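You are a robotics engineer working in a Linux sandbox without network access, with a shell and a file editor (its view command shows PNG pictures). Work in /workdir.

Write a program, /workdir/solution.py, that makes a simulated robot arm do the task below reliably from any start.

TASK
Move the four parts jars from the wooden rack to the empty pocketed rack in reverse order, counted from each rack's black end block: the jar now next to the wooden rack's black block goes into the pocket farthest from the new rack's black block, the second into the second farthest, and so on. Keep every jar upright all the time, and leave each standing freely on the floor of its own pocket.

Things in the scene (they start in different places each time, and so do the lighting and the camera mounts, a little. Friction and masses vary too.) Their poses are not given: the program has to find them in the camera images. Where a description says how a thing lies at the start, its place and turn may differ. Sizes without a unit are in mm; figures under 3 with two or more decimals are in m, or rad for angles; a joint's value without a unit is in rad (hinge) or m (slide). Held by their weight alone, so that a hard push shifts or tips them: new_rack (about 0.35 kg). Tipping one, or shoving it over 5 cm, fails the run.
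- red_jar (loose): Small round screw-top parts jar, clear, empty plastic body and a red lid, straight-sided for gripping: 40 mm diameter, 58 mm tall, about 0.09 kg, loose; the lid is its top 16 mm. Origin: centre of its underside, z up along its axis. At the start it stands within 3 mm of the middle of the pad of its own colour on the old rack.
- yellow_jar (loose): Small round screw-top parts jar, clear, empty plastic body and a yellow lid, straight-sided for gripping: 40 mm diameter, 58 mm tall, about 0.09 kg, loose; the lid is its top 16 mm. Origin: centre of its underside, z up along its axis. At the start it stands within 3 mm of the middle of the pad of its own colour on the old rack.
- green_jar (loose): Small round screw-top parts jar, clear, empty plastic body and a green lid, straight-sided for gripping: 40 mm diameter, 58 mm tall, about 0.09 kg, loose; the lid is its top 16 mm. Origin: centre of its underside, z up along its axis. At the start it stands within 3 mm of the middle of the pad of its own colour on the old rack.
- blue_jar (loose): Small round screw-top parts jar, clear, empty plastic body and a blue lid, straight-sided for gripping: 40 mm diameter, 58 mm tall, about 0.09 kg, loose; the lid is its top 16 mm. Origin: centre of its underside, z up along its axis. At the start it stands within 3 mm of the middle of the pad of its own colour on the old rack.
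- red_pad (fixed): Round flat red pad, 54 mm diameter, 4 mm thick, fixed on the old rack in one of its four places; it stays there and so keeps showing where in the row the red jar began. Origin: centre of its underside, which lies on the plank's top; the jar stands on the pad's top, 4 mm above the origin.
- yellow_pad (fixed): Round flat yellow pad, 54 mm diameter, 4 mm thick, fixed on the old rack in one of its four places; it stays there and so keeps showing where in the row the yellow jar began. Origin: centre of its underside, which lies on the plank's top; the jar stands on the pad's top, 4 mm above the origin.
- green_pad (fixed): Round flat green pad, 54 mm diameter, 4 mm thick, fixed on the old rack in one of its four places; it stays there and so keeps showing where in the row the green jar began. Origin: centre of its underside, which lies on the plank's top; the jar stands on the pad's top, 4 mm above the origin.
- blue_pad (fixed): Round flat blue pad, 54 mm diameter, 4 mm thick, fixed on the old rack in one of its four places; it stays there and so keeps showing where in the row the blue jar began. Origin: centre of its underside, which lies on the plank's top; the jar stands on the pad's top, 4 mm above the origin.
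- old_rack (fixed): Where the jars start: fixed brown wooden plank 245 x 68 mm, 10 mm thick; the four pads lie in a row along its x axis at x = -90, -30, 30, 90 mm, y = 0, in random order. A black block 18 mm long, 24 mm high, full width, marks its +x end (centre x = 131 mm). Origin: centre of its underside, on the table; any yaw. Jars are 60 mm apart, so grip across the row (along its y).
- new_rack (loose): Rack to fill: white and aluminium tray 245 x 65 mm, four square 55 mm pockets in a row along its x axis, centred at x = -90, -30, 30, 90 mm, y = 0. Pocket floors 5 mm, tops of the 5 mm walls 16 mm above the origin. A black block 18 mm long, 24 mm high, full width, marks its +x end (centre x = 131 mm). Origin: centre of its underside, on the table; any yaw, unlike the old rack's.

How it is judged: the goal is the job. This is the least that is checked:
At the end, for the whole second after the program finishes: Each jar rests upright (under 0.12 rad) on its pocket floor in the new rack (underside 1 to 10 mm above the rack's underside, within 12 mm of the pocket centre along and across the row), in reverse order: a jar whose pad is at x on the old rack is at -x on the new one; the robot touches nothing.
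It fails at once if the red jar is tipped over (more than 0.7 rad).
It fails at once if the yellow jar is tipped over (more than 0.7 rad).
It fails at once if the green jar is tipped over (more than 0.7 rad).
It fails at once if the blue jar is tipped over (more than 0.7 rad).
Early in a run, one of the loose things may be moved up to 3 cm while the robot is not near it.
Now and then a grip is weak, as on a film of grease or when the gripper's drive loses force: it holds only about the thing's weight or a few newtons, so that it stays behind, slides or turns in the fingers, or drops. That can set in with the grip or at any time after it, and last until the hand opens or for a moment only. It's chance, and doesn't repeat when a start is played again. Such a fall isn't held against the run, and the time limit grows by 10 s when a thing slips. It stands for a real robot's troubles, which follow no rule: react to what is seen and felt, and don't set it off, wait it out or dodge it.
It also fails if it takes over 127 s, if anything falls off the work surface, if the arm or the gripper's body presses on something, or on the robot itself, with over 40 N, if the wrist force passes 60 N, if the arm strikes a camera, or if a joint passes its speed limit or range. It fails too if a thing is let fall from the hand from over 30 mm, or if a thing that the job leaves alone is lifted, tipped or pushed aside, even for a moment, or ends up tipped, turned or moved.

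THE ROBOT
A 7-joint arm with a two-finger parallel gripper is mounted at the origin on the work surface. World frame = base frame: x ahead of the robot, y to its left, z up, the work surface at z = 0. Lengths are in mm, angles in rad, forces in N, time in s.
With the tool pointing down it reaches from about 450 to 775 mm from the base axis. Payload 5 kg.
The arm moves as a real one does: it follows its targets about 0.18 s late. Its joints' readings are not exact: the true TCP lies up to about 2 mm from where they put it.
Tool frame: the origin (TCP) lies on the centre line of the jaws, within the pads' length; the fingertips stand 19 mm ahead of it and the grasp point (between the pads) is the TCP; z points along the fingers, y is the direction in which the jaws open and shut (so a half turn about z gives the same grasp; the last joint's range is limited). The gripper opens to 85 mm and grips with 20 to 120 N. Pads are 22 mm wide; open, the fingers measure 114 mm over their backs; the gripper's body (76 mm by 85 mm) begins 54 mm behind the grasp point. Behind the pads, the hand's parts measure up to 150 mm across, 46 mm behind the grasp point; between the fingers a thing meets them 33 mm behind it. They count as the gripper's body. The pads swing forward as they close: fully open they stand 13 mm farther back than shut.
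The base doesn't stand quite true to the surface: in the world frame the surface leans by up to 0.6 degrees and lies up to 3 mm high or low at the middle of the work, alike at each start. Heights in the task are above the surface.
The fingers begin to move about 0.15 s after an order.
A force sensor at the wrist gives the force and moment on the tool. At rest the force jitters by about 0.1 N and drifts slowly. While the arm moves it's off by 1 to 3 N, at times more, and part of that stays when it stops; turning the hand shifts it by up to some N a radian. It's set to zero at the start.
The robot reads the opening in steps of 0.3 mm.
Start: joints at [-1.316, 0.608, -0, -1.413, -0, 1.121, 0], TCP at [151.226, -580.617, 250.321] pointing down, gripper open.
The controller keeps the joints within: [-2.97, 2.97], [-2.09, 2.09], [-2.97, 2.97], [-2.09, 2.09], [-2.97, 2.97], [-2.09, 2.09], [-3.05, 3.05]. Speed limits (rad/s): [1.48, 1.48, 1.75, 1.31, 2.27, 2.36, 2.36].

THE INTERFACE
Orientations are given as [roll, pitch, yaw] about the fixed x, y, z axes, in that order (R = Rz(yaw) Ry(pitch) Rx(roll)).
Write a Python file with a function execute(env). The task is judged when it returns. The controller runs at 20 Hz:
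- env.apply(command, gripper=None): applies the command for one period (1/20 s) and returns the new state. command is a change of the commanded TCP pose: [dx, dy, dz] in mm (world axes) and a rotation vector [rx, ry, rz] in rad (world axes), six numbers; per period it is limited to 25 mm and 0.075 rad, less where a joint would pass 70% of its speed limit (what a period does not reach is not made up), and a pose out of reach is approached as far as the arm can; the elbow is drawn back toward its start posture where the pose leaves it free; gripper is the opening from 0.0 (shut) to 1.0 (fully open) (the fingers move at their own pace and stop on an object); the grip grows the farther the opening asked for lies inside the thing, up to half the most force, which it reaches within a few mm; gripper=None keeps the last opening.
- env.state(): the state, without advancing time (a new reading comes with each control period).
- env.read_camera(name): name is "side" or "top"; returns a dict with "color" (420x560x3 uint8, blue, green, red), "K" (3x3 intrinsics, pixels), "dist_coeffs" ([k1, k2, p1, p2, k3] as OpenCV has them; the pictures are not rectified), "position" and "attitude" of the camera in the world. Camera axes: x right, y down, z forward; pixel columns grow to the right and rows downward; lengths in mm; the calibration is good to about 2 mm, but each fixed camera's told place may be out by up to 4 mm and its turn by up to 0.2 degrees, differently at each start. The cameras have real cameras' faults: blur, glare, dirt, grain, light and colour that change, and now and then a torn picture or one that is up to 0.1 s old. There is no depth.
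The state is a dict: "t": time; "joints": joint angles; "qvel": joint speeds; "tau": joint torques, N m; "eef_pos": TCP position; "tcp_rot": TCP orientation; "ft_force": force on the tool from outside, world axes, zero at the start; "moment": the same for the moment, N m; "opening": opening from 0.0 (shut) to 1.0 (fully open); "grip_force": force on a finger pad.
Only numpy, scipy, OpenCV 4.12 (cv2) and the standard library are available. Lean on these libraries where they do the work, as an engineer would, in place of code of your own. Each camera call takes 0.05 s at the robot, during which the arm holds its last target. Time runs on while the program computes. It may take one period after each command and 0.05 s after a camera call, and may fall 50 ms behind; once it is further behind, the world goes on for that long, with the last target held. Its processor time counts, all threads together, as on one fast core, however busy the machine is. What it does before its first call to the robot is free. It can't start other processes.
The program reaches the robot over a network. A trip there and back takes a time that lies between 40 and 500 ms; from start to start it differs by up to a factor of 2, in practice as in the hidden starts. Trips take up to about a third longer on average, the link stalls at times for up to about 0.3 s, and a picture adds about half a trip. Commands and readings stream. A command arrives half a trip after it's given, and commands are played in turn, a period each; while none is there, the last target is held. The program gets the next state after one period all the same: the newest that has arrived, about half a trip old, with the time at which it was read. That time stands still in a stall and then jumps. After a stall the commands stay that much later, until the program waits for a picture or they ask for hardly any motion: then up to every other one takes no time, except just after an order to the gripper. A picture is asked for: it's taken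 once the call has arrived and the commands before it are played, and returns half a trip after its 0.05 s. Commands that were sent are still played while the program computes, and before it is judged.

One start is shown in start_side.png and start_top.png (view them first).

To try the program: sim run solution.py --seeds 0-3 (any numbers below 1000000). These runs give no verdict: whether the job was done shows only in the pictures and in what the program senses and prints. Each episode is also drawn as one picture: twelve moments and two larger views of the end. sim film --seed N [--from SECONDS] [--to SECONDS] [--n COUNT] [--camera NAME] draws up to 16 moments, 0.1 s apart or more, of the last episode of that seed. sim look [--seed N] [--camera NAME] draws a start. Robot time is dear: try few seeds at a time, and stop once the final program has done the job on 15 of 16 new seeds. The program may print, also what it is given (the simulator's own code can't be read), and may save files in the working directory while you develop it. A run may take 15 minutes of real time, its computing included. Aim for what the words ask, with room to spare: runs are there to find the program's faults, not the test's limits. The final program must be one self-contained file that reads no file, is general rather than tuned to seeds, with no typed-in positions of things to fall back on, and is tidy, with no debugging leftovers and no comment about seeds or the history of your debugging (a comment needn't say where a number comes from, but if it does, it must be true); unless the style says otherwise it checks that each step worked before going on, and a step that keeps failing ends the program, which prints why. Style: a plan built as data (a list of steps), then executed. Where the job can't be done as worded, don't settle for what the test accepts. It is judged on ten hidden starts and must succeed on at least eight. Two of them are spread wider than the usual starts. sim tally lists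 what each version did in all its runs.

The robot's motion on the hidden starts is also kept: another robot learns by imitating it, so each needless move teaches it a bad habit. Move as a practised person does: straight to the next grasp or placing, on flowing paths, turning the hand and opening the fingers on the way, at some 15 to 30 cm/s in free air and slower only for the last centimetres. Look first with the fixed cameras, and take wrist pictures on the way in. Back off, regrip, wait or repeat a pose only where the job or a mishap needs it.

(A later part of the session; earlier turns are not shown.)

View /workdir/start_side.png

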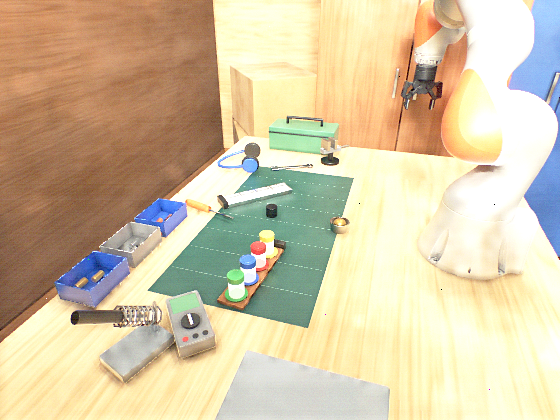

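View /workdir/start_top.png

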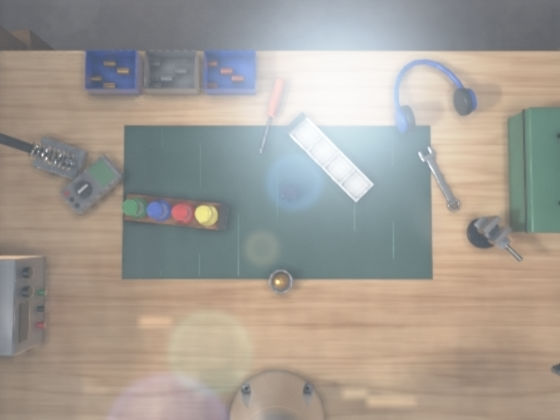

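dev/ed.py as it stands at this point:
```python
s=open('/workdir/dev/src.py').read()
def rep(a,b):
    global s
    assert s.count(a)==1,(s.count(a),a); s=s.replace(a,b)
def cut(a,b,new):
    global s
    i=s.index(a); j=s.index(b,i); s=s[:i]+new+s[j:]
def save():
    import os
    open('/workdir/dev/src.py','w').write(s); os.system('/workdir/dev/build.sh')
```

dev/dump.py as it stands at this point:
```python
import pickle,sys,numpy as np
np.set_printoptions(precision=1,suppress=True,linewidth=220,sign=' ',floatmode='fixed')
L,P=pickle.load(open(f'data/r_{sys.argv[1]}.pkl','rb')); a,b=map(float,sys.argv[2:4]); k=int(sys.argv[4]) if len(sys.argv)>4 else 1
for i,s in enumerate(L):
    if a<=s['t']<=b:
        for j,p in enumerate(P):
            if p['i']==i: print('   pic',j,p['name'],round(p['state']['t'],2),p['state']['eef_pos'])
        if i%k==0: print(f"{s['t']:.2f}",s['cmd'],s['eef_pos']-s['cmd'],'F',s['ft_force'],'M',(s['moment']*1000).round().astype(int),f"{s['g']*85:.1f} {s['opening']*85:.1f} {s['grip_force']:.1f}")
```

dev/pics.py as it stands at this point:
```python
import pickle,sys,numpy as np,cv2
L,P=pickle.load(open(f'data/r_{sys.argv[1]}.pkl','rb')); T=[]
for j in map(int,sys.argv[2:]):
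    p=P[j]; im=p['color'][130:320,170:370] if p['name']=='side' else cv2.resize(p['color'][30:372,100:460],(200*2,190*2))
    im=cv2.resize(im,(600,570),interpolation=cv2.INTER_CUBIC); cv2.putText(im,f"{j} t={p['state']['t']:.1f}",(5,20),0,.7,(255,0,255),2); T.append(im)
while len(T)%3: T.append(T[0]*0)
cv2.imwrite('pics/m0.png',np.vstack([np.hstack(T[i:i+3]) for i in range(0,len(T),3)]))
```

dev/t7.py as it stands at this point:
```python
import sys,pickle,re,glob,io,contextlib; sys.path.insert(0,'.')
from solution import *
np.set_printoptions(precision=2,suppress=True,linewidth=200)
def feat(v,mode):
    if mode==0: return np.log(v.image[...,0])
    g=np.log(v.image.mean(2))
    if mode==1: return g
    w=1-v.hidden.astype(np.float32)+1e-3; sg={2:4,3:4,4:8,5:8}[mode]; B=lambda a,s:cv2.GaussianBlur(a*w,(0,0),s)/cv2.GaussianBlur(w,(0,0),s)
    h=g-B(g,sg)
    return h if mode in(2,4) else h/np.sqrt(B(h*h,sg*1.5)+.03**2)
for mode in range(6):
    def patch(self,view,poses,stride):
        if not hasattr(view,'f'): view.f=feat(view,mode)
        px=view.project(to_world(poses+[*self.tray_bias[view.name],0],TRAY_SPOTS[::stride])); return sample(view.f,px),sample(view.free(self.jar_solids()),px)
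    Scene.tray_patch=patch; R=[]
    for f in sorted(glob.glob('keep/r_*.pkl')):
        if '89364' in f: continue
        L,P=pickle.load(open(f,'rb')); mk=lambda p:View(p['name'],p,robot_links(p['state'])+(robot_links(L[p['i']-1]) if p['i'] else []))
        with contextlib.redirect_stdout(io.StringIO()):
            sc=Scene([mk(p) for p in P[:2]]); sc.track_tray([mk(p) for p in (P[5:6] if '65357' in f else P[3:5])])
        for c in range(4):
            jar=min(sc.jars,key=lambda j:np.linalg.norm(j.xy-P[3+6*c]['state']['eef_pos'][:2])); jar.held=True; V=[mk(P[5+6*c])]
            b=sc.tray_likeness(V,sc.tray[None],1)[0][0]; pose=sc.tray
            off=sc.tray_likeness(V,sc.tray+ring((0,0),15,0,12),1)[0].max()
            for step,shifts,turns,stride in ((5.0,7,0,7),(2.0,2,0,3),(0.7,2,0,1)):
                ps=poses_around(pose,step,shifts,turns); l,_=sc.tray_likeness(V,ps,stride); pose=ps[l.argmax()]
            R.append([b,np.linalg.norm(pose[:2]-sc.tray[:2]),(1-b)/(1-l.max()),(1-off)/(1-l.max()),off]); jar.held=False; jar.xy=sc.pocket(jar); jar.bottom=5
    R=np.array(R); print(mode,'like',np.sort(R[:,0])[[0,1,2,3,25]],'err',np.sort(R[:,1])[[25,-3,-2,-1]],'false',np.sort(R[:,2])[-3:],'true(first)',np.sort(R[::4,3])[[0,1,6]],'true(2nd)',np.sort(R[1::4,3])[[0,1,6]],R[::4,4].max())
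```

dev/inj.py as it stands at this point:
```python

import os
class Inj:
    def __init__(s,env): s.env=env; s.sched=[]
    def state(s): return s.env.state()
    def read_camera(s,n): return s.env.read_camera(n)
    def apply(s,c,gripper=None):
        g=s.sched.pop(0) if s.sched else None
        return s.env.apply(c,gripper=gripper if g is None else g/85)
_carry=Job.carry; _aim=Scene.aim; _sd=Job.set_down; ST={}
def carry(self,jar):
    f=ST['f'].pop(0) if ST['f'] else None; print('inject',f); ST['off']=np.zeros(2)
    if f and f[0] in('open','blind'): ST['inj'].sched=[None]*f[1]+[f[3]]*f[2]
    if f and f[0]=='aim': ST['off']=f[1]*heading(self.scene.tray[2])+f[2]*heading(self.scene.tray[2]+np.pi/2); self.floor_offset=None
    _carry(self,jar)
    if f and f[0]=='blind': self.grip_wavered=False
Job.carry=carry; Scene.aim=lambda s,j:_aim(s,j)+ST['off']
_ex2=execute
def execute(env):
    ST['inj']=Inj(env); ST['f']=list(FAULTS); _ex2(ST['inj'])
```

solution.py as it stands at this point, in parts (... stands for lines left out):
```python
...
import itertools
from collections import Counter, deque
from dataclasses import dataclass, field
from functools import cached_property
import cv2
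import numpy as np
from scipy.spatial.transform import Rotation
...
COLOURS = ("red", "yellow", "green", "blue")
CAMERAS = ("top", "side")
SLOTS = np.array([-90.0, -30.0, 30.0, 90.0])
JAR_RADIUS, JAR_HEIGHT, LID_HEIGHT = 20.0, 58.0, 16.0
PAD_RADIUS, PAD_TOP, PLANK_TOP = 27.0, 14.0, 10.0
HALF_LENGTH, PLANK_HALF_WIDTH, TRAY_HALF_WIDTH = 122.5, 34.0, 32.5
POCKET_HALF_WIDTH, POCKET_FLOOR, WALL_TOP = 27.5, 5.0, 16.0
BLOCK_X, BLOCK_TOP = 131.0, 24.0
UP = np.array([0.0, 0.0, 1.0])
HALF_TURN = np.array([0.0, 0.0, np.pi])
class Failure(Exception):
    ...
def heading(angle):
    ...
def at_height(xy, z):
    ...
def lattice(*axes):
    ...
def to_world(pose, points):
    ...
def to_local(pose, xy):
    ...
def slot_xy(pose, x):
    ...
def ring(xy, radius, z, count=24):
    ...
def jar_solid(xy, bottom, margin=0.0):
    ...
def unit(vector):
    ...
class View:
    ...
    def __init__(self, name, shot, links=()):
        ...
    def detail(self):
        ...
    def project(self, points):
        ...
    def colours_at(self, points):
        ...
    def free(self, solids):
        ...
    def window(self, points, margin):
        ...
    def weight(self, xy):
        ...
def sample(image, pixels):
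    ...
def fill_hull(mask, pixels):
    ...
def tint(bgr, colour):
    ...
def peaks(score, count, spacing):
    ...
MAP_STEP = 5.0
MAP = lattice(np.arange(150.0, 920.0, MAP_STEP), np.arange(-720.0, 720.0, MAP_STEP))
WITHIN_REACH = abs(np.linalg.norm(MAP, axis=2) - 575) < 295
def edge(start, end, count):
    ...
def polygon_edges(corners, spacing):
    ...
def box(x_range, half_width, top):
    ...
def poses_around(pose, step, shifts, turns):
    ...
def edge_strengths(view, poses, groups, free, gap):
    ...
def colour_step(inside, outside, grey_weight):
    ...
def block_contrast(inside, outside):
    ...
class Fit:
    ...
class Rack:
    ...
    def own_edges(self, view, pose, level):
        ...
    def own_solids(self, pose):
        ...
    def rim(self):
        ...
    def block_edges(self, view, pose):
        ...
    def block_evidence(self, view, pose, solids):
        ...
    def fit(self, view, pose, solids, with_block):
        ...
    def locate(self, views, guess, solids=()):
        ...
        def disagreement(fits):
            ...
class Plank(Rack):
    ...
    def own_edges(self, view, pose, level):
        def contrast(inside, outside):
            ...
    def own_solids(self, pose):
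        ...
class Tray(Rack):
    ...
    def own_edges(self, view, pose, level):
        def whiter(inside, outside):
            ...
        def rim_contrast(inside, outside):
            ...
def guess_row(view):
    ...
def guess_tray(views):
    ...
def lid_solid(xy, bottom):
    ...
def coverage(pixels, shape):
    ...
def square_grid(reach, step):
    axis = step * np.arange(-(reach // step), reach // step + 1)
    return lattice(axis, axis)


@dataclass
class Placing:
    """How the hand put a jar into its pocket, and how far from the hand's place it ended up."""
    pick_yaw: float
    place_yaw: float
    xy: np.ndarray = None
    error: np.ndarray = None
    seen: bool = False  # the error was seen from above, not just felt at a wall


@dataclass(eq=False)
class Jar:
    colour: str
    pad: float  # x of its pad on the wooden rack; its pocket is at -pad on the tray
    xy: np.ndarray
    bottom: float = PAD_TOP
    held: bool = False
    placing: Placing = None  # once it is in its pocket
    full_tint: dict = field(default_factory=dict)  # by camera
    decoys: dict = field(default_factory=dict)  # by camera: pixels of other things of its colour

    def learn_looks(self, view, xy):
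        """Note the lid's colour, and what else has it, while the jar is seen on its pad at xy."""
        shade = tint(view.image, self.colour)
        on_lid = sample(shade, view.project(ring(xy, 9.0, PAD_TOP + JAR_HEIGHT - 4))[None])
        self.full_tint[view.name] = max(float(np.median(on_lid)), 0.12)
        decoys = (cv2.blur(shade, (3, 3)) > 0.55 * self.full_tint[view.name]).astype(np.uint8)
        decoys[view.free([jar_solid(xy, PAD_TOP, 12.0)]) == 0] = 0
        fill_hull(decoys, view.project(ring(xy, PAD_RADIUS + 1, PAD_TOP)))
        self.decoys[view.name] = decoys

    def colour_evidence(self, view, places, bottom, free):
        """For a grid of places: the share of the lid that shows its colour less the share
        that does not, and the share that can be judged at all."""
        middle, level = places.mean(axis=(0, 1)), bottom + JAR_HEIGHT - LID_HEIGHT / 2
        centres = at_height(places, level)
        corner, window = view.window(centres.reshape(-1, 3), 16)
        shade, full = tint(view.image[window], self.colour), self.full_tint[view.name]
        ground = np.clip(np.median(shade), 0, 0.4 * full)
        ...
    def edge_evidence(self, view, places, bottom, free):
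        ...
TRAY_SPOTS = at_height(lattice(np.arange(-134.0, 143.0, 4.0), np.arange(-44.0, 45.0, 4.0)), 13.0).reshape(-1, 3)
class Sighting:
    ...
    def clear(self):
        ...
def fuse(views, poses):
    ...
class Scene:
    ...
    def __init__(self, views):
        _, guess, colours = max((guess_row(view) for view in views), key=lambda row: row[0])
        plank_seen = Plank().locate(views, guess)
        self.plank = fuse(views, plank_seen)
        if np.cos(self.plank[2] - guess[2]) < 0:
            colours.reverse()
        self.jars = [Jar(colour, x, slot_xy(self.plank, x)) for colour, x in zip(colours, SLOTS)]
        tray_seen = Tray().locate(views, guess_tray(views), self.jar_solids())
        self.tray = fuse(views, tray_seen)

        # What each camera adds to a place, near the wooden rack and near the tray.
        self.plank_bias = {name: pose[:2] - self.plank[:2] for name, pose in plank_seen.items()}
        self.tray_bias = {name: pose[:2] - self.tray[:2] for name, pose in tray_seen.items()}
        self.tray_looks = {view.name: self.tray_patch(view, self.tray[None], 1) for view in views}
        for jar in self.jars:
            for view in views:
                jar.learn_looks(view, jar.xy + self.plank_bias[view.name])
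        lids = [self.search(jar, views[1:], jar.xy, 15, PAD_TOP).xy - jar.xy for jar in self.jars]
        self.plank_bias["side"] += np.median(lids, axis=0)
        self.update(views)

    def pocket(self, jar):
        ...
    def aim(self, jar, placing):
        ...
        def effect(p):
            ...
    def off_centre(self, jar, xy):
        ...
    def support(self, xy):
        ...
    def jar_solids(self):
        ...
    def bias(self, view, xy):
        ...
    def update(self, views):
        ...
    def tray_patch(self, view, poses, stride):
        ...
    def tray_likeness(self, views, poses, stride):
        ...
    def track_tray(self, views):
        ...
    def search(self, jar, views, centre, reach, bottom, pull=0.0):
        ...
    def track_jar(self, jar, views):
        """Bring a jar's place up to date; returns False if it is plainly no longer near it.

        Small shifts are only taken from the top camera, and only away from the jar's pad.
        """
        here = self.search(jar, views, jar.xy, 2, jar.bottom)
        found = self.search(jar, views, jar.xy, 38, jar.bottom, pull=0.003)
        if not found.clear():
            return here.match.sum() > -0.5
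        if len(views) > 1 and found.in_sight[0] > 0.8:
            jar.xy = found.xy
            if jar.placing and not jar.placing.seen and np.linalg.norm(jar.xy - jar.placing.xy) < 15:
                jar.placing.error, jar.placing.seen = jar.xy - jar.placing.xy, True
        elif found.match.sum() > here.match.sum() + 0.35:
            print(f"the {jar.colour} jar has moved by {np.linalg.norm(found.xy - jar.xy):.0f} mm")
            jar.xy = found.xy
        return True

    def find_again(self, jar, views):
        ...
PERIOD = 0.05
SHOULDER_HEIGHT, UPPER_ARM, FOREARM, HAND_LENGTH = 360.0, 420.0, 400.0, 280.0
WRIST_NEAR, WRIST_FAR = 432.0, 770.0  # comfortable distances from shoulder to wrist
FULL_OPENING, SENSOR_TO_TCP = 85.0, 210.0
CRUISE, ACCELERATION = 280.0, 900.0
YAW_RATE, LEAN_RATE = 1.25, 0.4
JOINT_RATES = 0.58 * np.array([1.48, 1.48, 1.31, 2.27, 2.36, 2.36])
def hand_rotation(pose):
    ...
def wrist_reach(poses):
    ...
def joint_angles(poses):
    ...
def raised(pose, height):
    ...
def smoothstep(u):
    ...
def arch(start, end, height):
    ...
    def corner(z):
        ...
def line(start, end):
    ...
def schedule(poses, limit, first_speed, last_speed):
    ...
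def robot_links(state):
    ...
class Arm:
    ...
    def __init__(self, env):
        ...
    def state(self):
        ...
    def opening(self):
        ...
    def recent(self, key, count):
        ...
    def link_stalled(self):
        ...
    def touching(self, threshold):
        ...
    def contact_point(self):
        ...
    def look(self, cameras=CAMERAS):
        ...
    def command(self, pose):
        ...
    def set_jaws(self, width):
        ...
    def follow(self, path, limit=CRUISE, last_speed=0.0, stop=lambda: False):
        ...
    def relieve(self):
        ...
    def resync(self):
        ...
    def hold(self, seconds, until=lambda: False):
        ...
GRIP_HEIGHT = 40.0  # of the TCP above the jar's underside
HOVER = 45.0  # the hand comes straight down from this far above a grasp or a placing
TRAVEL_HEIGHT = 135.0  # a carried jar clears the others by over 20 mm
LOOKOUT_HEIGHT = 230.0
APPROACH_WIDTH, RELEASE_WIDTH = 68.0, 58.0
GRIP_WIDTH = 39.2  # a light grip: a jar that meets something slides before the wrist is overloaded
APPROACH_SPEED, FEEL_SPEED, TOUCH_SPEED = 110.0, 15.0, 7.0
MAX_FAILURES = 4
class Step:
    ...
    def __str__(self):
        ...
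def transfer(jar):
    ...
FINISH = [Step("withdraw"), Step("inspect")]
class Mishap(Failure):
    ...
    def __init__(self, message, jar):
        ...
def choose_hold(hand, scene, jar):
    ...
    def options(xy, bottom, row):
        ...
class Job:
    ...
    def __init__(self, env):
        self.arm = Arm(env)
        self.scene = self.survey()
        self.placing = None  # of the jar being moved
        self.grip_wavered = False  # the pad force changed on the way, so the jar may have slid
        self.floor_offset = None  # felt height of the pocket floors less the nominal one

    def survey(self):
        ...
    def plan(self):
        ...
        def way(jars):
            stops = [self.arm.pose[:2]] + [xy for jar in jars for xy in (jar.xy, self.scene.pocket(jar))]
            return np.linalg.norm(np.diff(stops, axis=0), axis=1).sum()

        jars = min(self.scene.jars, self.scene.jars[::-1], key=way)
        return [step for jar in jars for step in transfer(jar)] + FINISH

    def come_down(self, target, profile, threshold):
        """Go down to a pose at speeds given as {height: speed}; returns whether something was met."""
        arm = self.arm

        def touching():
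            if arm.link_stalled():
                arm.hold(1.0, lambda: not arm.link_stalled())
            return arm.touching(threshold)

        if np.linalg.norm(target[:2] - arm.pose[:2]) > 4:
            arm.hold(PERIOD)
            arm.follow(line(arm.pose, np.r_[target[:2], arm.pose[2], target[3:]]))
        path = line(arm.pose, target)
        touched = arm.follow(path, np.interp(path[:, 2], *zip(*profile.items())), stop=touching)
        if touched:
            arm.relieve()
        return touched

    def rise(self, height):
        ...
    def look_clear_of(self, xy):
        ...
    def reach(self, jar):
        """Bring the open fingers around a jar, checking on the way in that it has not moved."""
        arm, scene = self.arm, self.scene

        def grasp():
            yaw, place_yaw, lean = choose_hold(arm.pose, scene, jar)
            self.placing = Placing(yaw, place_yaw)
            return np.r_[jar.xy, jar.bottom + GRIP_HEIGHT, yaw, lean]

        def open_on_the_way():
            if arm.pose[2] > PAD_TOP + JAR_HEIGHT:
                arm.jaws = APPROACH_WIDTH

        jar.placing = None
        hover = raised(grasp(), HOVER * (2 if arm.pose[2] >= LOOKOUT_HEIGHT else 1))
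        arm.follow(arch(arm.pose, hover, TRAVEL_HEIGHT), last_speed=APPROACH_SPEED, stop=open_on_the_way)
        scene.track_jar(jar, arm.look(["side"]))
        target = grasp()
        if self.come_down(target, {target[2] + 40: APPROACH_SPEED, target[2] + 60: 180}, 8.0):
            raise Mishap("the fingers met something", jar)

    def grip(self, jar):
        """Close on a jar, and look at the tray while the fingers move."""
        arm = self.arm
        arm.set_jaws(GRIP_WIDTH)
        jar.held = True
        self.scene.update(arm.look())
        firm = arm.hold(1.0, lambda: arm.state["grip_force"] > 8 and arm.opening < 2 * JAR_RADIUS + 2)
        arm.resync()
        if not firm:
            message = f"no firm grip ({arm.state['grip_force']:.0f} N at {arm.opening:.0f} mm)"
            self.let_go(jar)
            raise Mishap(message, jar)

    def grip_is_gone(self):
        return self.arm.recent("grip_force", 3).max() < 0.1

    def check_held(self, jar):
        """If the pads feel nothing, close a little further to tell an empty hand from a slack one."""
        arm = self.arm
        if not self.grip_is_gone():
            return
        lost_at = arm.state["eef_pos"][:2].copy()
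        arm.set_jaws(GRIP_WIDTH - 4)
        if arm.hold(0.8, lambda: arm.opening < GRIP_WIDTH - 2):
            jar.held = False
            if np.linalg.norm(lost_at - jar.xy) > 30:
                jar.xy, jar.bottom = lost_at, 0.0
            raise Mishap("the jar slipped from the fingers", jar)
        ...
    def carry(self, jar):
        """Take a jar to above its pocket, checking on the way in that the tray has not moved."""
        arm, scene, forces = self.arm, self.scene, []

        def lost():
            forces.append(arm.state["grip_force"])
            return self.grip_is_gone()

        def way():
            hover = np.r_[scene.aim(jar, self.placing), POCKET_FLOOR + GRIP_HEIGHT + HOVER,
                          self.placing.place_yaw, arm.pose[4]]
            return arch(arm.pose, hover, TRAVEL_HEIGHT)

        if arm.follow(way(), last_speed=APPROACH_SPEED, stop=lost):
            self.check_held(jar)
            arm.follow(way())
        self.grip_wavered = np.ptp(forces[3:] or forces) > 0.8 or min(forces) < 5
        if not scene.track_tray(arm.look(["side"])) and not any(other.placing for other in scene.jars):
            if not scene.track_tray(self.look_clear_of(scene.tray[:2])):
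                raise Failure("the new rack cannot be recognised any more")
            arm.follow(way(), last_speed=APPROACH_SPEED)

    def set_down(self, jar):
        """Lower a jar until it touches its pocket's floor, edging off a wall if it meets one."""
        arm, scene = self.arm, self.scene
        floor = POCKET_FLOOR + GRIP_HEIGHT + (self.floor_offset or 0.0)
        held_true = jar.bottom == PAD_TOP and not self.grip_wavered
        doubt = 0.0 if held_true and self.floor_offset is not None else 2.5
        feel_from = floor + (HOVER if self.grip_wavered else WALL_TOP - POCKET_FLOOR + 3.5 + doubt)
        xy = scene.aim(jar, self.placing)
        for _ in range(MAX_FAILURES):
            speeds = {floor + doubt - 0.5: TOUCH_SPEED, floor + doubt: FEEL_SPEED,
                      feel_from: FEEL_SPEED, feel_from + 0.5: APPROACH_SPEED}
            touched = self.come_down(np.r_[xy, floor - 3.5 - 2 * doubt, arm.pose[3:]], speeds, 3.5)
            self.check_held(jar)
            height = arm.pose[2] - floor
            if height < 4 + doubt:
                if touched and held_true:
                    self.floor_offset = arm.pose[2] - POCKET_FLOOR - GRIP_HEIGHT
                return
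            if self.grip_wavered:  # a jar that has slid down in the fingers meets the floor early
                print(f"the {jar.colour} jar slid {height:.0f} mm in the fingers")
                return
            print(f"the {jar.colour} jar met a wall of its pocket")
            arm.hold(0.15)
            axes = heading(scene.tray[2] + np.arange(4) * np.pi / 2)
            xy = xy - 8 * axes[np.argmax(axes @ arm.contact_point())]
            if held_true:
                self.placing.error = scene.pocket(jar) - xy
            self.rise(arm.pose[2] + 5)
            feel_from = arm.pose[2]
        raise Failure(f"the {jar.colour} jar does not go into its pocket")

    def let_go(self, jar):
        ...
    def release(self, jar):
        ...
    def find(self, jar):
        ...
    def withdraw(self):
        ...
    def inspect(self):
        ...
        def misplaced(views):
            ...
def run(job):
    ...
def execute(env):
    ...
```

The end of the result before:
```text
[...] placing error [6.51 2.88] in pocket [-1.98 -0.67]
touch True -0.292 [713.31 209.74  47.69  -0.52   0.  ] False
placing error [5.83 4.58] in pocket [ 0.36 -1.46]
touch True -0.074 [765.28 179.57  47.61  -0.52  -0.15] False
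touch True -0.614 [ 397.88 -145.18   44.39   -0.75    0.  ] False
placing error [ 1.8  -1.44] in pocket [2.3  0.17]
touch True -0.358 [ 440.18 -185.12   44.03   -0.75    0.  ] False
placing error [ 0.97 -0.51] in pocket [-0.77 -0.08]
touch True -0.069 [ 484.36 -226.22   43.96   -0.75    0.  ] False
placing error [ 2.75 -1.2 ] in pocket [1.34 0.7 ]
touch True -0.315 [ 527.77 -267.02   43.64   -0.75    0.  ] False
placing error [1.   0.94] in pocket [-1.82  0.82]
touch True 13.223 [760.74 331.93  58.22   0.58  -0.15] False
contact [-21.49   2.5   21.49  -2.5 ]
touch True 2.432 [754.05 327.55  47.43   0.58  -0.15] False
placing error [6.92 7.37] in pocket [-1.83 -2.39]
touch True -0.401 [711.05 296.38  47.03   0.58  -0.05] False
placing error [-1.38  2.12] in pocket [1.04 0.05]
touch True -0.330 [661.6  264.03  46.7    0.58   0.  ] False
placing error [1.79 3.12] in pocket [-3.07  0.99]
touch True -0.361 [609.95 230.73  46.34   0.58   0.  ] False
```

```bash
cd /workdir/dev; python3 - <<'E'
from ed import *
cut("    def come_down(","    def rise(",'''    def come_down(self, target, speeds, threshold, abort=lambda: False):
        """Go down to a pose at speeds given as {height: speed}; returns whether something was met."""
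        arm = self.arm

        def stop():
            if arm.link_stalled():
                arm.hold(1.0, lambda: not arm.link_stalled())
            return arm.touching(threshold) or abort()

        if np.linalg.norm(target[:2] - arm.pose[:2]) > 4:
            arm.hold(PERIOD)
            arm.follow(line(arm.pose, np.r_[target[:2], arm.pose[2], target[3:]]))
        path = line(arm.pose, target)
        stopped = arm.follow(path, np.interp(path[:, 2], *zip(*speeds.items())), stop=stop)
        touched = arm.touching(threshold)
        if stopped:
            arm.relieve()
        return touched

''')
cut("    def grip(","    def grip_is_gone(",'''    def grip(self, jar):
        """Close on a jar, looking at the tray while the fingers move; a slack grip is taken again."""
        arm = self.arm
        for _ in range(2):
            arm.set_jaws(GRIP_WIDTH)
            jar.held = True
            self.scene.update(arm.look())
            if arm.hold(1.0, lambda: arm.state["grip_force"] > 8 and arm.opening < 2 * JAR_RADIUS + 2):
                arm.resync()
                self.firm_force, self.has_slid = arm.state["grip_force"], False
                return
            message = f"no firm grip ({arm.state['grip_force']:.0f} N at {arm.opening:.0f} mm)"
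            self.let_go(jar)
        raise Mishap(message, jar)

    def starts_to_slide(self):
        """The pad force falls when a jar slides down in the fingers; true the first time it does."""
        if self.has_slid or self.arm.state["grip_force"] > self.firm_force - 0.6:
            return False
        self.has_slid = True
        return True

''')
rep('''        arm, scene, forces = self.arm, self.scene, []

        def lost():
            forces.append(arm.state["grip_force"])
            return''','''        arm, scene = self.arm, self.scene
        lift_off = arm.pose[2] + 3

        def lost():
            if arm.state["eef_pos"][2] < lift_off:
                self.firm_force = max(arm.state["grip_force"], 8)
            self.starts_to_slide()
            return''')
cut('        trace("forces"','        if not scene.track_tray(arm','        trace("forces", self.firm_force, arm.state["grip_force"])\n')
cut("        self.grip_wavered = False","\n",'        self.firm_force, self.has_slid = 0.0, False')
cut("        held_true = jar.bottom","            print(f\"the {jar.colour} jar met",'''        from_pad = jar.bottom == PAD_TOP
        doubt = 0.0 if from_pad and self.floor_offset is not None else 2.5
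        feel_from = floor + WALL_TOP - POCKET_FLOOR + 3.5 + doubt
        xy = scene.aim(jar, self.placing)
        for _ in range(MAX_FAILURES):
            had_slid = self.has_slid
            if had_slid or not from_pad:
                feel_from = arm.pose[2]
            speeds = {floor + doubt - 0.5: TOUCH_SPEED, floor + doubt: FEEL_SPEED,
                      max(feel_from, floor + 5): FEEL_SPEED, max(feel_from, floor + 5) + 0.5: APPROACH_SPEED}
            target = np.r_[xy, floor - 3.5 - 2 * doubt, arm.pose[3:]]
            touched = self.come_down(target, speeds, 3.5, abort=self.starts_to_slide)
            self.check_held(jar)
            height = arm.pose[2] - floor
            trace("touch", touched, height, arm.pose, self.has_slid)
            if height < 4 + doubt:
                if touched and from_pad and not self.has_slid:
                    self.floor_offset = arm.pose[2] - POCKET_FLOOR - GRIP_HEIGHT
                return
            if not touched:
                continue
            if had_slid:
                print(f"the {jar.colour} jar slid in the fingers and met the floor {height:.0f} mm early")
                return
''')
rep("            if held_true:\n","            if from_pad:\n")
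save()
E
cd ..; cat > dev/t8.py <<'E'
import sys,pickle,re,glob,io,contextlib; sys.path.insert(0,'.')
from solution import *
np.set_printoptions(precision=1,suppress=True,linewidth=200); E={}
for f in sorted(glob.glob('keep/r_*.pkl')):
    if '89364' in f: continue
    L,P=pickle.load(open(f,'rb')); mk=lambda p:View(p['name'],p,robot_links(p['state'])+(robot_links(L[p['i']-1]) if p['i'] else []))
    with contextlib.redirect_stdout(io.StringIO()):
        sc=Scene([mk(p) for p in P[:2]])
        for c in range(4):
            jar=min(sc.jars,key=lambda j:np.linalg.norm(j.xy-P[3+6*c]['state']['eef_pos'][:2])); t=jar.xy.copy(); V=[mk(P[2+6*c])]
            for d in (0,15,25):
                for a in range(6):
                    jar.xy=t+d*heading(a*1.047); sc.track_jar(jar,V); E.setdefault((c>0,d),[]).append(np.linalg.norm(jar.xy-t))
            jar.xy=sc.pocket(jar)
for k,v in E.items(): print(k,np.percentile(v,[50,90,100]),'missed',np.mean(np.array(v)>10).round(2))
E
python3 dev/t8.py
(cat dev/traced.py dev/inj.py; echo "FAULTS=[('open',5,8,44),None,('open',21,10,44),None,('open',26,10,44)]") > dev/exp3.py; sim run dev/exp3.py --seeds 1; grep -v -E "^(jar|tray)" data/r_38318.txt
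```

```text
(False, 0) [0. 0. 0.] missed 0.0
(False, 15) [15.  15.  24.2] missed 0.6
(False, 25) [ 2.4 25.  42.5] missed 0.22
(True, 0) [0. 0. 0.] missed 0.0
(True, 15) [15. 15. 15.] missed 0.62
(True, 25) [ 2.6 25.  25. ] missed 0.16
seed 1: ran (6.22 s, 0.35 s of it while the program computed)
  peaks (forces smoothed over 0.04 s; joint_speed as a share of its limit): {'wrist_N': 10.26, 'joint_speed': 0.49}
  printed:
    Traceback (most recent call last):
      File "/workdir/dev/exp3.py", line 1177, in rec_run
        try: fn(r)
             ~~^^^
      File "/workdir/dev/exp3.py", line 1163, in execute
        run(Job(env))
        ~~~^^^^^^^^^^
      File "/workdir/dev/exp3.py", line 1150, in run
        getattr(job, step.action)(*([step.jar] if step.jar else []))
        ~~~~~~~~~~~~~~~~~~~~~~~~~^^^^^^^^^^^^^^^^^^^^^^^^^^^^^^^^^^^
      File "/workdir/dev/exp3.py", line 1203, in carry
        _carry(self,jar)
        ~~~~~~^^^^^^^^^^
      File "/workdir/dev/exp3.py", line 1044, in carry
        if arm.follow(way(), last_speed=APPROACH_SPEED, stop=lost):
                      ~~~^^
      File "/workdir/dev/exp3.py", line 1040, in way
        hover = np.r_[scene.aim(jar, self.placing), POCKET_FLOOR + GRIP_HEIGHT + HOVER,
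                      ~~~~~~~~~^^^^^^^^^^^^^^^^^^^
    TypeError: <lambda>() takes 2 positional arguments but 3 were given
    the new rack has moved by 25 mm
    inject ('open', 5, 8, 44)
    Traceback (most recent call last):
      File "/workdir/dev/exp3.py", line 1177, in rec_run
        try: fn(r)
             ~~^^^
      File "/workdir/dev/exp3.py", line 1163, in execute
        run(Job(env))
        ~~~^^^^^^^^^^
      File "/workdir/dev/exp3.py", line 1150, in run
        getattr(job, step.action)(*([step.jar] if step.jar else []))
        ~~~~~~~~~~~~~~~~~~~~~~~~~^^^^^^^^^^^^^^^^^^^^^^^^^^^^^^^^^^^
      File "/workdir/dev/exp3.py", line 1203, in carry
        _carry(self,jar)
        ~~~~~~^^^^^^^^^^
      File "/workdir/dev/exp3.py", line 1044, in carry
        if arm.follow(way(), last_speed=APPROACH_SPEED, stop=lost):
                      ~~~^^
      File "/workdir/dev/exp3.py", line 1040, in way
        hover = np.r_[scene.aim(jar, self.placing), POCKET_FLOOR + GRIP_HEIGHT + HOVER,
                      ~~~~~~~~~^^^^^^^^^^^^^^^^^^^
    TypeError: <lambda>() takes 2 positional arguments but 3 were given
    
    REC 38318
seed 1 drawn, picture: /workdir/pics/film_25_1.png
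1 run
reach (yellow jar) 0.000
grip (yellow jar) 4.450
carry (yellow jar) 4.875
```

```bash
cd /workdir/dev; python3 - <<'E'
from ed import *
rep("here = self.search(jar, views, jar.xy, 2, jar.bottom)","here = self.search(jar, views, jar.xy, 0, jar.bottom)")
rep("elif found.match.sum() > here.match.sum() + 0.35:","elif found.match.sum() > here.match.sum() + 0.15 and np.linalg.norm(found.xy - jar.xy) > 10:")
save()
E
cd ..; python3 dev/t8.py
cat > dev/t9.py <<'E'
import sys,pickle,re,glob,io,contextlib; sys.path.insert(0,'.')
from solution import *
np.set_printoptions(precision=2,suppress=True,linewidth=200); E=[]
for f in sorted(glob.glob(sys.argv[1])):
    L,P=pickle.load(open(f,'rb')); mk=lambda p:View(p['name'],p,robot_links(p['state'])+(robot_links(L[p['i']-1]) if p['i'] else []))
    if len(P)<28 or '89364' in f: continue
    sc=Scene([mk(p) for p in P[:2]])
    def chk(V):
        for j in sc.jars:
            if j.bottom==14 and not j.held:
                h=sc.search(j,V,j.xy,0,14); g=sc.search(j,V,j.xy,38,14,.003)
                if g.clear(): E.append([np.linalg.norm(g.xy-j.xy),g.match.sum()-h.match.sum(),len(V),g.in_sight[-1]])
    for c in range(4):
        jar=min(sc.jars,key=lambda j:np.linalg.norm(j.xy-P[3+6*c]['state']['eef_pos'][:2])); chk([mk(P[2+6*c])]); jar.held=True
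        chk([mk(p) for p in P[3+6*c:5+6*c]]); chk([mk(p) for p in P[6+6*c:8+6*c]])
E=np.array(E); print(len(E)); print(E[np.argsort(-E[:,0])[:10]])
E
python3 dev/t9.py 'keep/r_*.pkl'
sed -i 's/lambda s,j:_aim(s,j)/lambda s,j,p:_aim(s,j,p)/' dev/inj.py
(cat dev/traced.py dev/inj.py; echo "FAULTS=[('open',3,8,44),None,('open',27,10,44),None,('open',11,10,41)]") > dev/exp3.py; sim run dev/exp3.py --seeds 1; grep -v -E "^(jar|tray)" data/r_38318.txt
```

```text
(False, 0) [ 0.   0.  21.9] missed 0.08
(False, 15) [ 1.7 15.  24.2] missed 0.13
(False, 25) [ 1.8  9.7 42.5] missed 0.1
(True, 0) [ 0.   0.  10.5] missed 0.03
(True, 15) [ 2.5  6.6 15. ] missed 0.09
(True, 25) [ 2.5  6.5 25. ] missed 0.06
273
[[21.94  0.26  1.    0.99]
 [10.55  0.2   1.    1.  ]
 [ 9.72  0.12  2.    0.87]
 [ 9.05  0.13  1.    1.  ]
 [ 8.6   0.1   1.    1.  ]
 [ 8.51  0.1   1.    1.  ]
 [ 7.37  0.04  1.    0.6 ]
 [ 6.68  0.07  2.    1.  ]
 [ 6.61  0.17  1.    0.61]
 [ 6.52  0.09  1.    1.  ]]
seed 1: ran (30.79 s, 1.04 s of it while the program computed)
  peaks (forces smoothed over 0.04 s; joint_speed as a share of its limit): {'wrist_N': 29.46, 'joint_speed': 0.49}
  printed:
    the new rack has moved by 25 mm
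    inject ('open', 3, 8, 44)
    carry (yellow jar): the jar slipped from the fingers; trying again
    inject None
    inject ('open', 27, 10, 44)
    the red jar slid in the fingers and met the floor 26 mm early
    inject None
    inject ('open', 11, 10, 41)
    carry (green jar): the jar slipped from the fingers; trying again
    stopped: the green jar is nowhere to be seen upright
    REC 38318
seed 1 drawn, picture: /workdir/pics/film_26_1.png
1 run
reach (yellow jar) 0.000
grip (yellow jar) 4.475
carry (yellow jar) 4.908
find (yellow jar) 5.808
stayed Sighting(xy=array([ 698.71, -131.44]), match=array([0.73], dtype=float32), in_sight=array([0.99], dtype=float32)) [-0.48 -0.57]
reach (yellow jar) 6.058
grip (yellow jar) 7.408
carry (yellow jar) 7.842
forces 13.099 13.112
set down (yellow jar) 9.192
touch True 1.321 [726.1   53.62  46.32  -0.57   0.  ] False
release (yellow jar) 11.058
reach (red jar) 11.483
grip (red jar) 13.450
placing error [1.33 3.88] in pocket [-0.99  3.98]
carry (red jar) 13.875
forces 13.096 13.109
set down (red jar) 15.225
touch False 29.060 [674.59  82.77  75.38  -0.57   0.  ] True
touch True 25.683 [674.59  82.77  72.    -0.57   0.  ] True
release (red jar) 16.192
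reach (blue jar) 16.617
grip (blue jar) 18.542
placing error [1.15 2.47] in pocket [ 0.54 -0.78]
carry (blue jar) 19.008
forces 13.093 13.104
set down (blue jar) 20.408
touch True 0.049 [624.19 115.76  46.37  -0.57   0.  ] False
release (blue jar) 22.133
reach (green jar) 22.525
grip (green jar) 24.600
placing error [2.1 2. ] in pocket [ 1.35 -0.29]
carry (green jar) 25.025
find (green jar) 26.325
again green Sighting(xy=array([513.04, -68.55]), match=array([-0.03, -0.56], dtype=float32), in_sight=array([0.12, 1.  ], dtype=float32)) 14.000
again green Sighting(xy=array([513.12, -68.57]), match=array([-0.03, -0.56], dtype=float32), in_sight=array([0.12, 1.  ], dtype=float32)) 14.000
```

```bash
cd /workdir; python3 dev/dump.py 38318 15.4 16.3; python3 dev/pics.py 38318 -3 -2 -1; cp pics/m0.png pics/m1.png
sed -i 's/if g.clear(): E.append/if g.clear() and np.linalg.norm(g.xy-j.xy)>8.5: print(f,j.colour,g.xy-j.xy,h,g.match,j.full_tint,sc.plank_bias["side"]); v=V[-1]; u=v.project(at_height(j.xy+sc.plank_bias["side"],64)).astype(int); T.append(cv2.resize(np.vstack([np.clip(x[u[1]-30:u[1]+30,u[0]-30:u[0]+30],0,255).astype(np.uint8) for x in (v.image,P[1]["color"])]),None,fx=5,fy=5))\n                if g.clear(): E.append/; s/E=\[\]$/E=[];T=[]/' dev/t9.py; echo "cv2.imwrite('pics/m0.png',np.hstack(T))" >> dev/t9.py; python3 dev/t9.py 'keep/r_*.pkl' | head -7
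```

View /workdir/pics/m1.png

View /workdir/pics/m0.png

```text
15.44 [ 674.6   82.8   79.0] [-0.5 -2.6 16.7] F [ 0.6  0.8 -0.9] M [46 -5 16] 39.2 39.4 13.1
15.49 [ 674.6   82.8   73.5] [-0.3 -1.6 19.1] F [ 0.5  0.7 -0.3] M [32 -6 12] 39.2 39.4 13.1
15.54 [ 674.6   82.8   68.0] [-0.1 -0.9 21.1] F [ 0.1  1.0 -0.5] M [20 -4 10] 39.2 39.4 13.1
15.59 [ 674.6   82.8   63.4] [ 0.0 -0.5 21.6] F [-0.3  0.8  0.2] M [ 6 -3  6] 39.2 43.6 0.0
15.64 [ 674.6   82.8   75.4] [ 0.1 -0.3  4.9] F [-0.2  0.4 -0.3] M [ 5 -1  9] 39.2 43.9 0.0
15.69 [ 674.6   82.8   74.9] [ 0.0 -0.2  0.6] F [ 0.4  0.2 -2.1] M [-126   12   11] 39.2 43.9 0.2
15.74 [ 674.6   82.8   74.2] [-0.2 -0.2 -1.3] F [-0.1  1.3 -2.8] M [  2  19  14] 39.2 43.9 0.0
15.79 [ 674.6   82.8   73.4] [-0.2 -0.1 -0.6] F [ 0.3  1.0 -0.5] M [ 6 -1  5] 39.2 43.9 0.0
15.84 [ 674.6   82.8   72.7] [-0.1 -0.1  0.7] F [ 0.1  0.5  0.0] M [ 2 -1  9] 39.2 43.9 0.0
15.89 [ 674.6   82.8   71.9] [ 0.0 -0.0  1.7] F [-0.0  0.7 -0.1] M [ 6  2 -2] 39.2 43.9 0.0
15.94 [ 674.6   82.8   71.2] [ 0.0 -0.0  2.3] F [ 0.2  0.6  0.3] M [ 6  5  6] 39.2 43.9 0.0
15.99 [ 674.6   82.8   70.5] [ 0.0 -0.0  2.7] F [-0.0  0.4  0.1] M [-1  6  4] 39.2 43.9 0.0
16.05 [ 674.6   82.8   69.7] [ 0.0 -0.0  2.8] F [-0.1  0.5  0.0] M [ 1 -1  7] 39.2 43.4 0.0
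16.09 [ 674.6   82.8   69.0] [ 0.0 -0.0  3.1] F [ 0.1  1.0  1.9] M [ 268 -137    6] 39.2 39.6 1.5
16.14 [ 674.6   82.8   68.2] [ 0.1  0.0  3.5] F [-3.0 -0.6 14.4] M [-265  688   -8] 39.2 39.4 6.6
16.19 [ 674.6   82.8   72.0] [ 0.2 -0.0 -0.8] F [-2.9 -1.0 14.9] M [-351  612   -2] 39.2 39.4 6.9
16.24 [ 674.6   82.8   72.0] [ 0.3 -0.1 -1.4] F [-2.1 -0.6 14.7] M [-367  475    6] 58.0 39.4 7.2
keep/r_43007.pkl blue [ 11.76 -18.52] Sighting(xy=array([ 696.86, -173.51]), match=array([0.62], dtype=float32), in_sight=array([0.77], dtype=float32)) [0.88] {'top': 0.5248923301696777, 'side': 0.6350057125091553} [-0.7  -3.42]
keep/r_62173.pkl yellow [ 0.97 -8.46] Sighting(xy=array([ 522.71, -203.12]), match=array([0.51], dtype=float32), in_sight=array([1.], dtype=float32)) [0.61] {'top': 0.45821288228034973, 'side': 0.5747911930084229} [-4.5  24.89]
keep/r_62173.pkl yellow [ 1.1  -8.53] Sighting(xy=array([ 522.84, -203.12]), match=array([0.52], dtype=float32), in_sight=array([1.], dtype=float32)) [0.62] {'top': 0.45821288228034973, 'side': 0.5747911930084229} [-4.5  24.89]
keep/r_62173.pkl yellow [ 1.11 -8.98] Sighting(xy=array([ 522.82, -203.09]), match=array([0.48], dtype=float32), in_sight=array([1.], dtype=float32)) [0.62] {'top': 0.45821288228034973, 'side': 0.5747911930084229} [-4.5  24.89]
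keep/r_62173.pkl yellow [ 2.07 -9.49] Sighting(xy=array([ 523.52, -203.14]), match=array([0.  , 0.44], dtype=float32), in_sight=array([-0. ,  0.9], dtype=float32)) [-0.    0.56] {'top': 0.45821288228034973, 'side': 0.5747911930084229} [-4.5  24.89]
keep/r_62173.pkl yellow [  1.17 -10.48] Sighting(xy=array([ 522.91, -203.26]), match=array([0.47], dtype=float32), in_sight=array([1.], dtype=float32)) [0.67] {'top': 0.45821288228034973, 'side': 0.5747911930084229} [-4.5  24.89]
273
```

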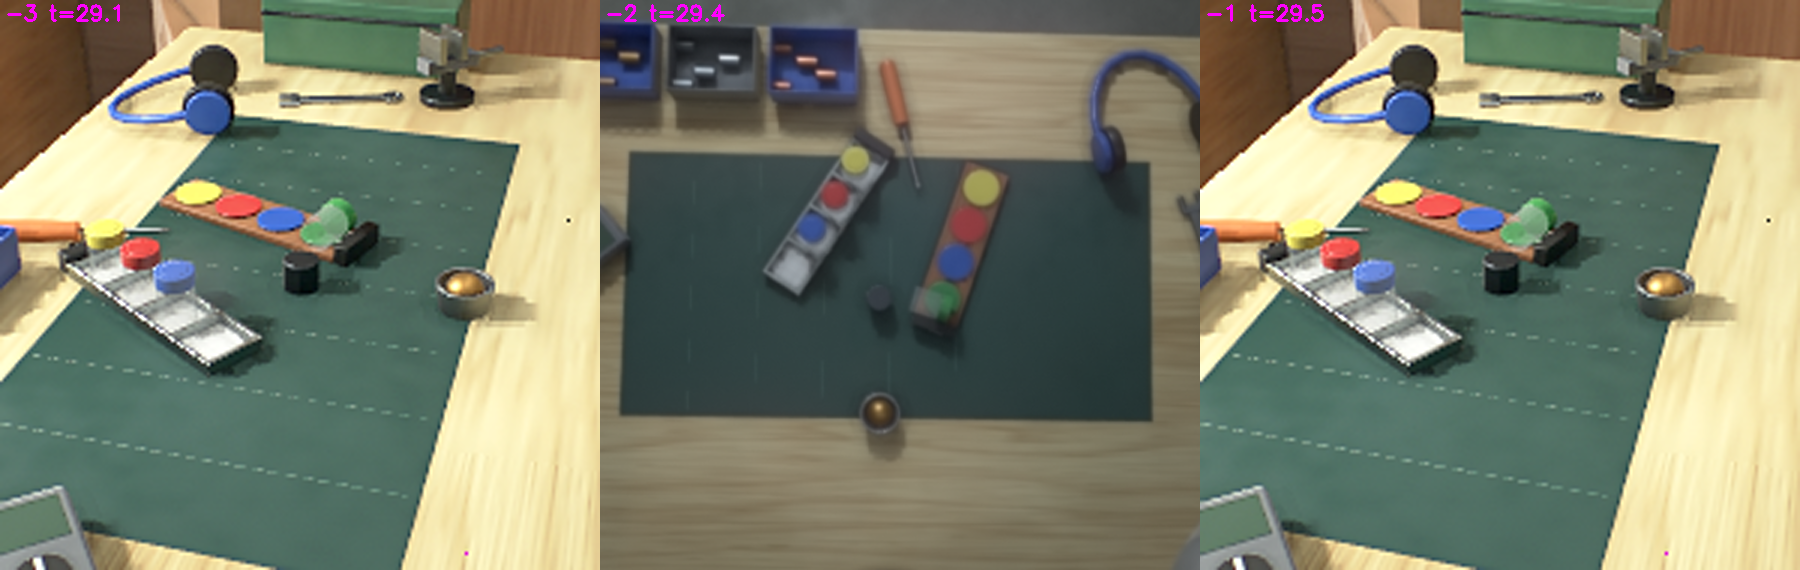

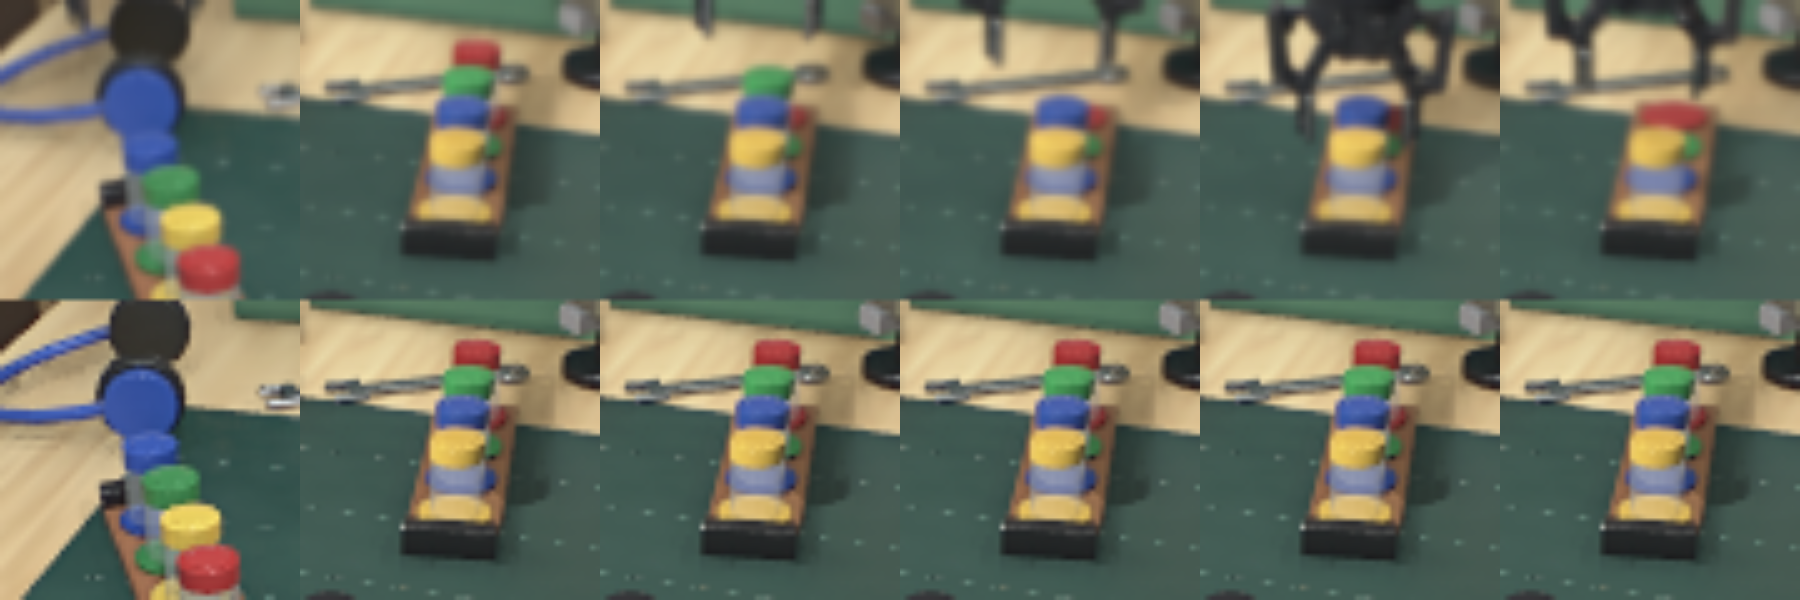

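```bash
cd /workdir/dev; python3 - <<'E'
from ed import *
rep('''        self.decoys[view.name] = decoys
''','''        self.decoys[view.name] = decoys
        if view.name == "side":
            lid = (view.free([lid_solid(xy, PAD_TOP)]) == 0) & (shade > 0.65 * self.full_tint[view.name])
            self.first_lid = np.nonzero(lid)

    def still_on_pad(self, side):
        """Whether the pixels that showed the lid in the first side picture still do."""
        faded = tint(side.image[self.first_lid], self.colour) < 0.35 * self.full_tint[side.name]
        return self.bottom == PAD_TOP and np.sum(faded & (side.hidden[self.first_lid] == 0)) < 0.1 * len(faded)
''')
rep('''pixels of other things of its colour
''','''pixels of other things of its colour
    first_lid: tuple = None
''')
rep('''        here = self.search(jar, views, jar.xy, 0, jar.bottom)
''','''        if jar.still_on_pad(views[-1]):
            return True
        here = self.search(jar, views, jar.xy, 0, jar.bottom)
''')
rep('''        self.plank_bias["side"] += np.median(lids, axis=0)
        self.update(views)
''','''        self.plank_bias["side"] += np.median(lids, axis=0)
''')
save()
E
cd ..; cat > dev/t8.py <<'E'
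# moved jar: shift the picture so the lid appears displaced
import sys,pickle,re,glob,io,contextlib; sys.path.insert(0,'.')
from solution import *
np.set_printoptions(precision=1,suppress=True,linewidth=200); E={}
for f in sorted(glob.glob('keep/r_*.pkl')):
    if '89364' in f: continue
    L,P=pickle.load(open(f,'rb')); mk=lambda p:View(p['name'],p,robot_links(p['state'])+(robot_links(L[p['i']-1]) if p['i'] else []))
    with contextlib.redirect_stdout(io.StringIO()):
        sc=Scene([mk(p) for p in P[:2]])
        for c in range(4):
            jar=min(sc.jars,key=lambda j:np.linalg.norm(j.xy-P[3+6*c]['state']['eef_pos'][:2])); t=jar.xy.copy(); p=P[2+6*c]; v=mk(p)
            for d in (0,15,25):
                for a in range(6):
                    n=t+d*heading(a*1.047); s=v.project(at_height(n,64))-v.project(at_height(t,64))
                    im=cv2.warpAffine(p['color'],np.float32([[1,0,s[0]],[0,1,s[1]]]),(560,420))
                    jar.xy=t.copy(); sc.track_jar(jar,[mk(dict(p,color=im))]); E.setdefault((c>0,d),[]).append(np.linalg.norm(jar.xy-n))
            jar.xy=sc.pocket(jar)
for k,v in E.items(): print(k,np.percentile(v,[50,90,100]),'missed',np.mean(np.array(v)>10).round(2))
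E
python3 dev/t8.py
(cat dev/traced.py; sed 's/; self.floor_offset=None//' dev/inj.py; echo "FAULTS=[('aim',-12,0),None,('blind',0,0,0),('aim',-20,-80)]") > dev/exp3.py; sim run dev/exp3.py --seeds 7; grep -v -E "^(jar|tray)" data/r_91729.txt
```

```text
(False, 0) [0. 0. 0.] missed 0.0
(False, 15) [ 2.  15.  37.2] missed 0.26
(False, 25) [ 2.3 25.  53.2] missed 0.32
(True, 0) [0. 0. 0.] missed 0.0
(True, 15) [ 4.8 15.  15. ] missed 0.35
(True, 25) [ 4.4 25.  25. ] missed 0.29
seed 7: ran (46.52 s, 1.35 s of it while the program computed)
  peaks (forces smoothed over 0.04 s; joint_speed as a share of its limit): {'wrist_N': 34.42, 'joint_speed': 0.42}
  printed:
    the new rack has moved by 16 mm
    inject ('aim', -12, 0)
    the green jar met a wall of its pocket
    inject None
    inject ('blind', 0, 0, 0)
    inject ('aim', -20, -80)
    inspect: the yellow jar is not in its pocket; trying again
    inject None
    off the pockets' middles: yellow 0 mm, blue 1 mm, red 4 mm, green 3 mm
    done: all four jars stand in their pockets
    REC 91729
seed 7 drawn, picture: /workdir/pics/film_27_7.png
1 run
reach (green jar) 0.000
grip (green jar) 3.725
carry (green jar) 4.167
forces 12.875 12.855
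set down (green jar) 6.217
touch True 12.978 [500.24 194.52  57.98  -1.12   0.  ] False
contact [-22.91  -4.03  22.91   4.03]
touch True 1.826 [496.77 201.73  46.83  -1.12   0.  ] False
release (green jar) 9.183
reach (red jar) 9.567
grip (red jar) 12.292
placing error [ 2.25 -2.89] in pocket [-7.58 -0.77]
carry (red jar) 12.792
forces 12.925 12.902
set down (red jar) 14.833
touch True 0.032 [466.91 261.53  46.86  -1.12   0.  ] False
release (red jar) 16.608
reach (blue jar) 17.075
grip (blue jar) 19.542
placing error [ 0.77 -1.23] in pocket [1.39 0.81]
carry (blue jar) 19.958
forces 12.977 12.953
set down (blue jar) 22.008
touch True -0.130 [441.53 315.2   46.73  -1.12   0.  ] False
release (blue jar) 23.725
reach (yellow jar) 24.133
grip (yellow jar) 26.608
placing error [ 1.05 -2.33] in pocket [-0.35  0.62]
carry (yellow jar) 27.025
forces 13.026 13.002
set down (yellow jar) 29.075
touch False -3.500 [496.39 386.11  43.23  -1.12   0.  ] False
release (yellow jar) 30.992
withdraw 31.367
inspect 32.017
find (yellow jar) 34.675
again yellow Sighting(xy=array([497.49, 384.35]), match=array([0.66, 0.7 ], dtype=float32), in_sight=array([1., 1.], dtype=float32)) 0.000
again yellow Sighting(xy=array([497.49, 384.37]), match=array([0.66, 0.7 ], dtype=float32), in_sight=array([1., 1.], dtype=float32)) 0.000
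reach (yellow jar) 34.675
grip (yellow jar) 38.358
carry (yellow jar) 38.792
forces 13.296 13.300
set down (yellow jar) 39.892
touch True -1.306 [415.92 368.84  45.42  -1.12   0.  ] False
release (yellow jar) 43.667
withdraw 44.167
inspect 44.817
```

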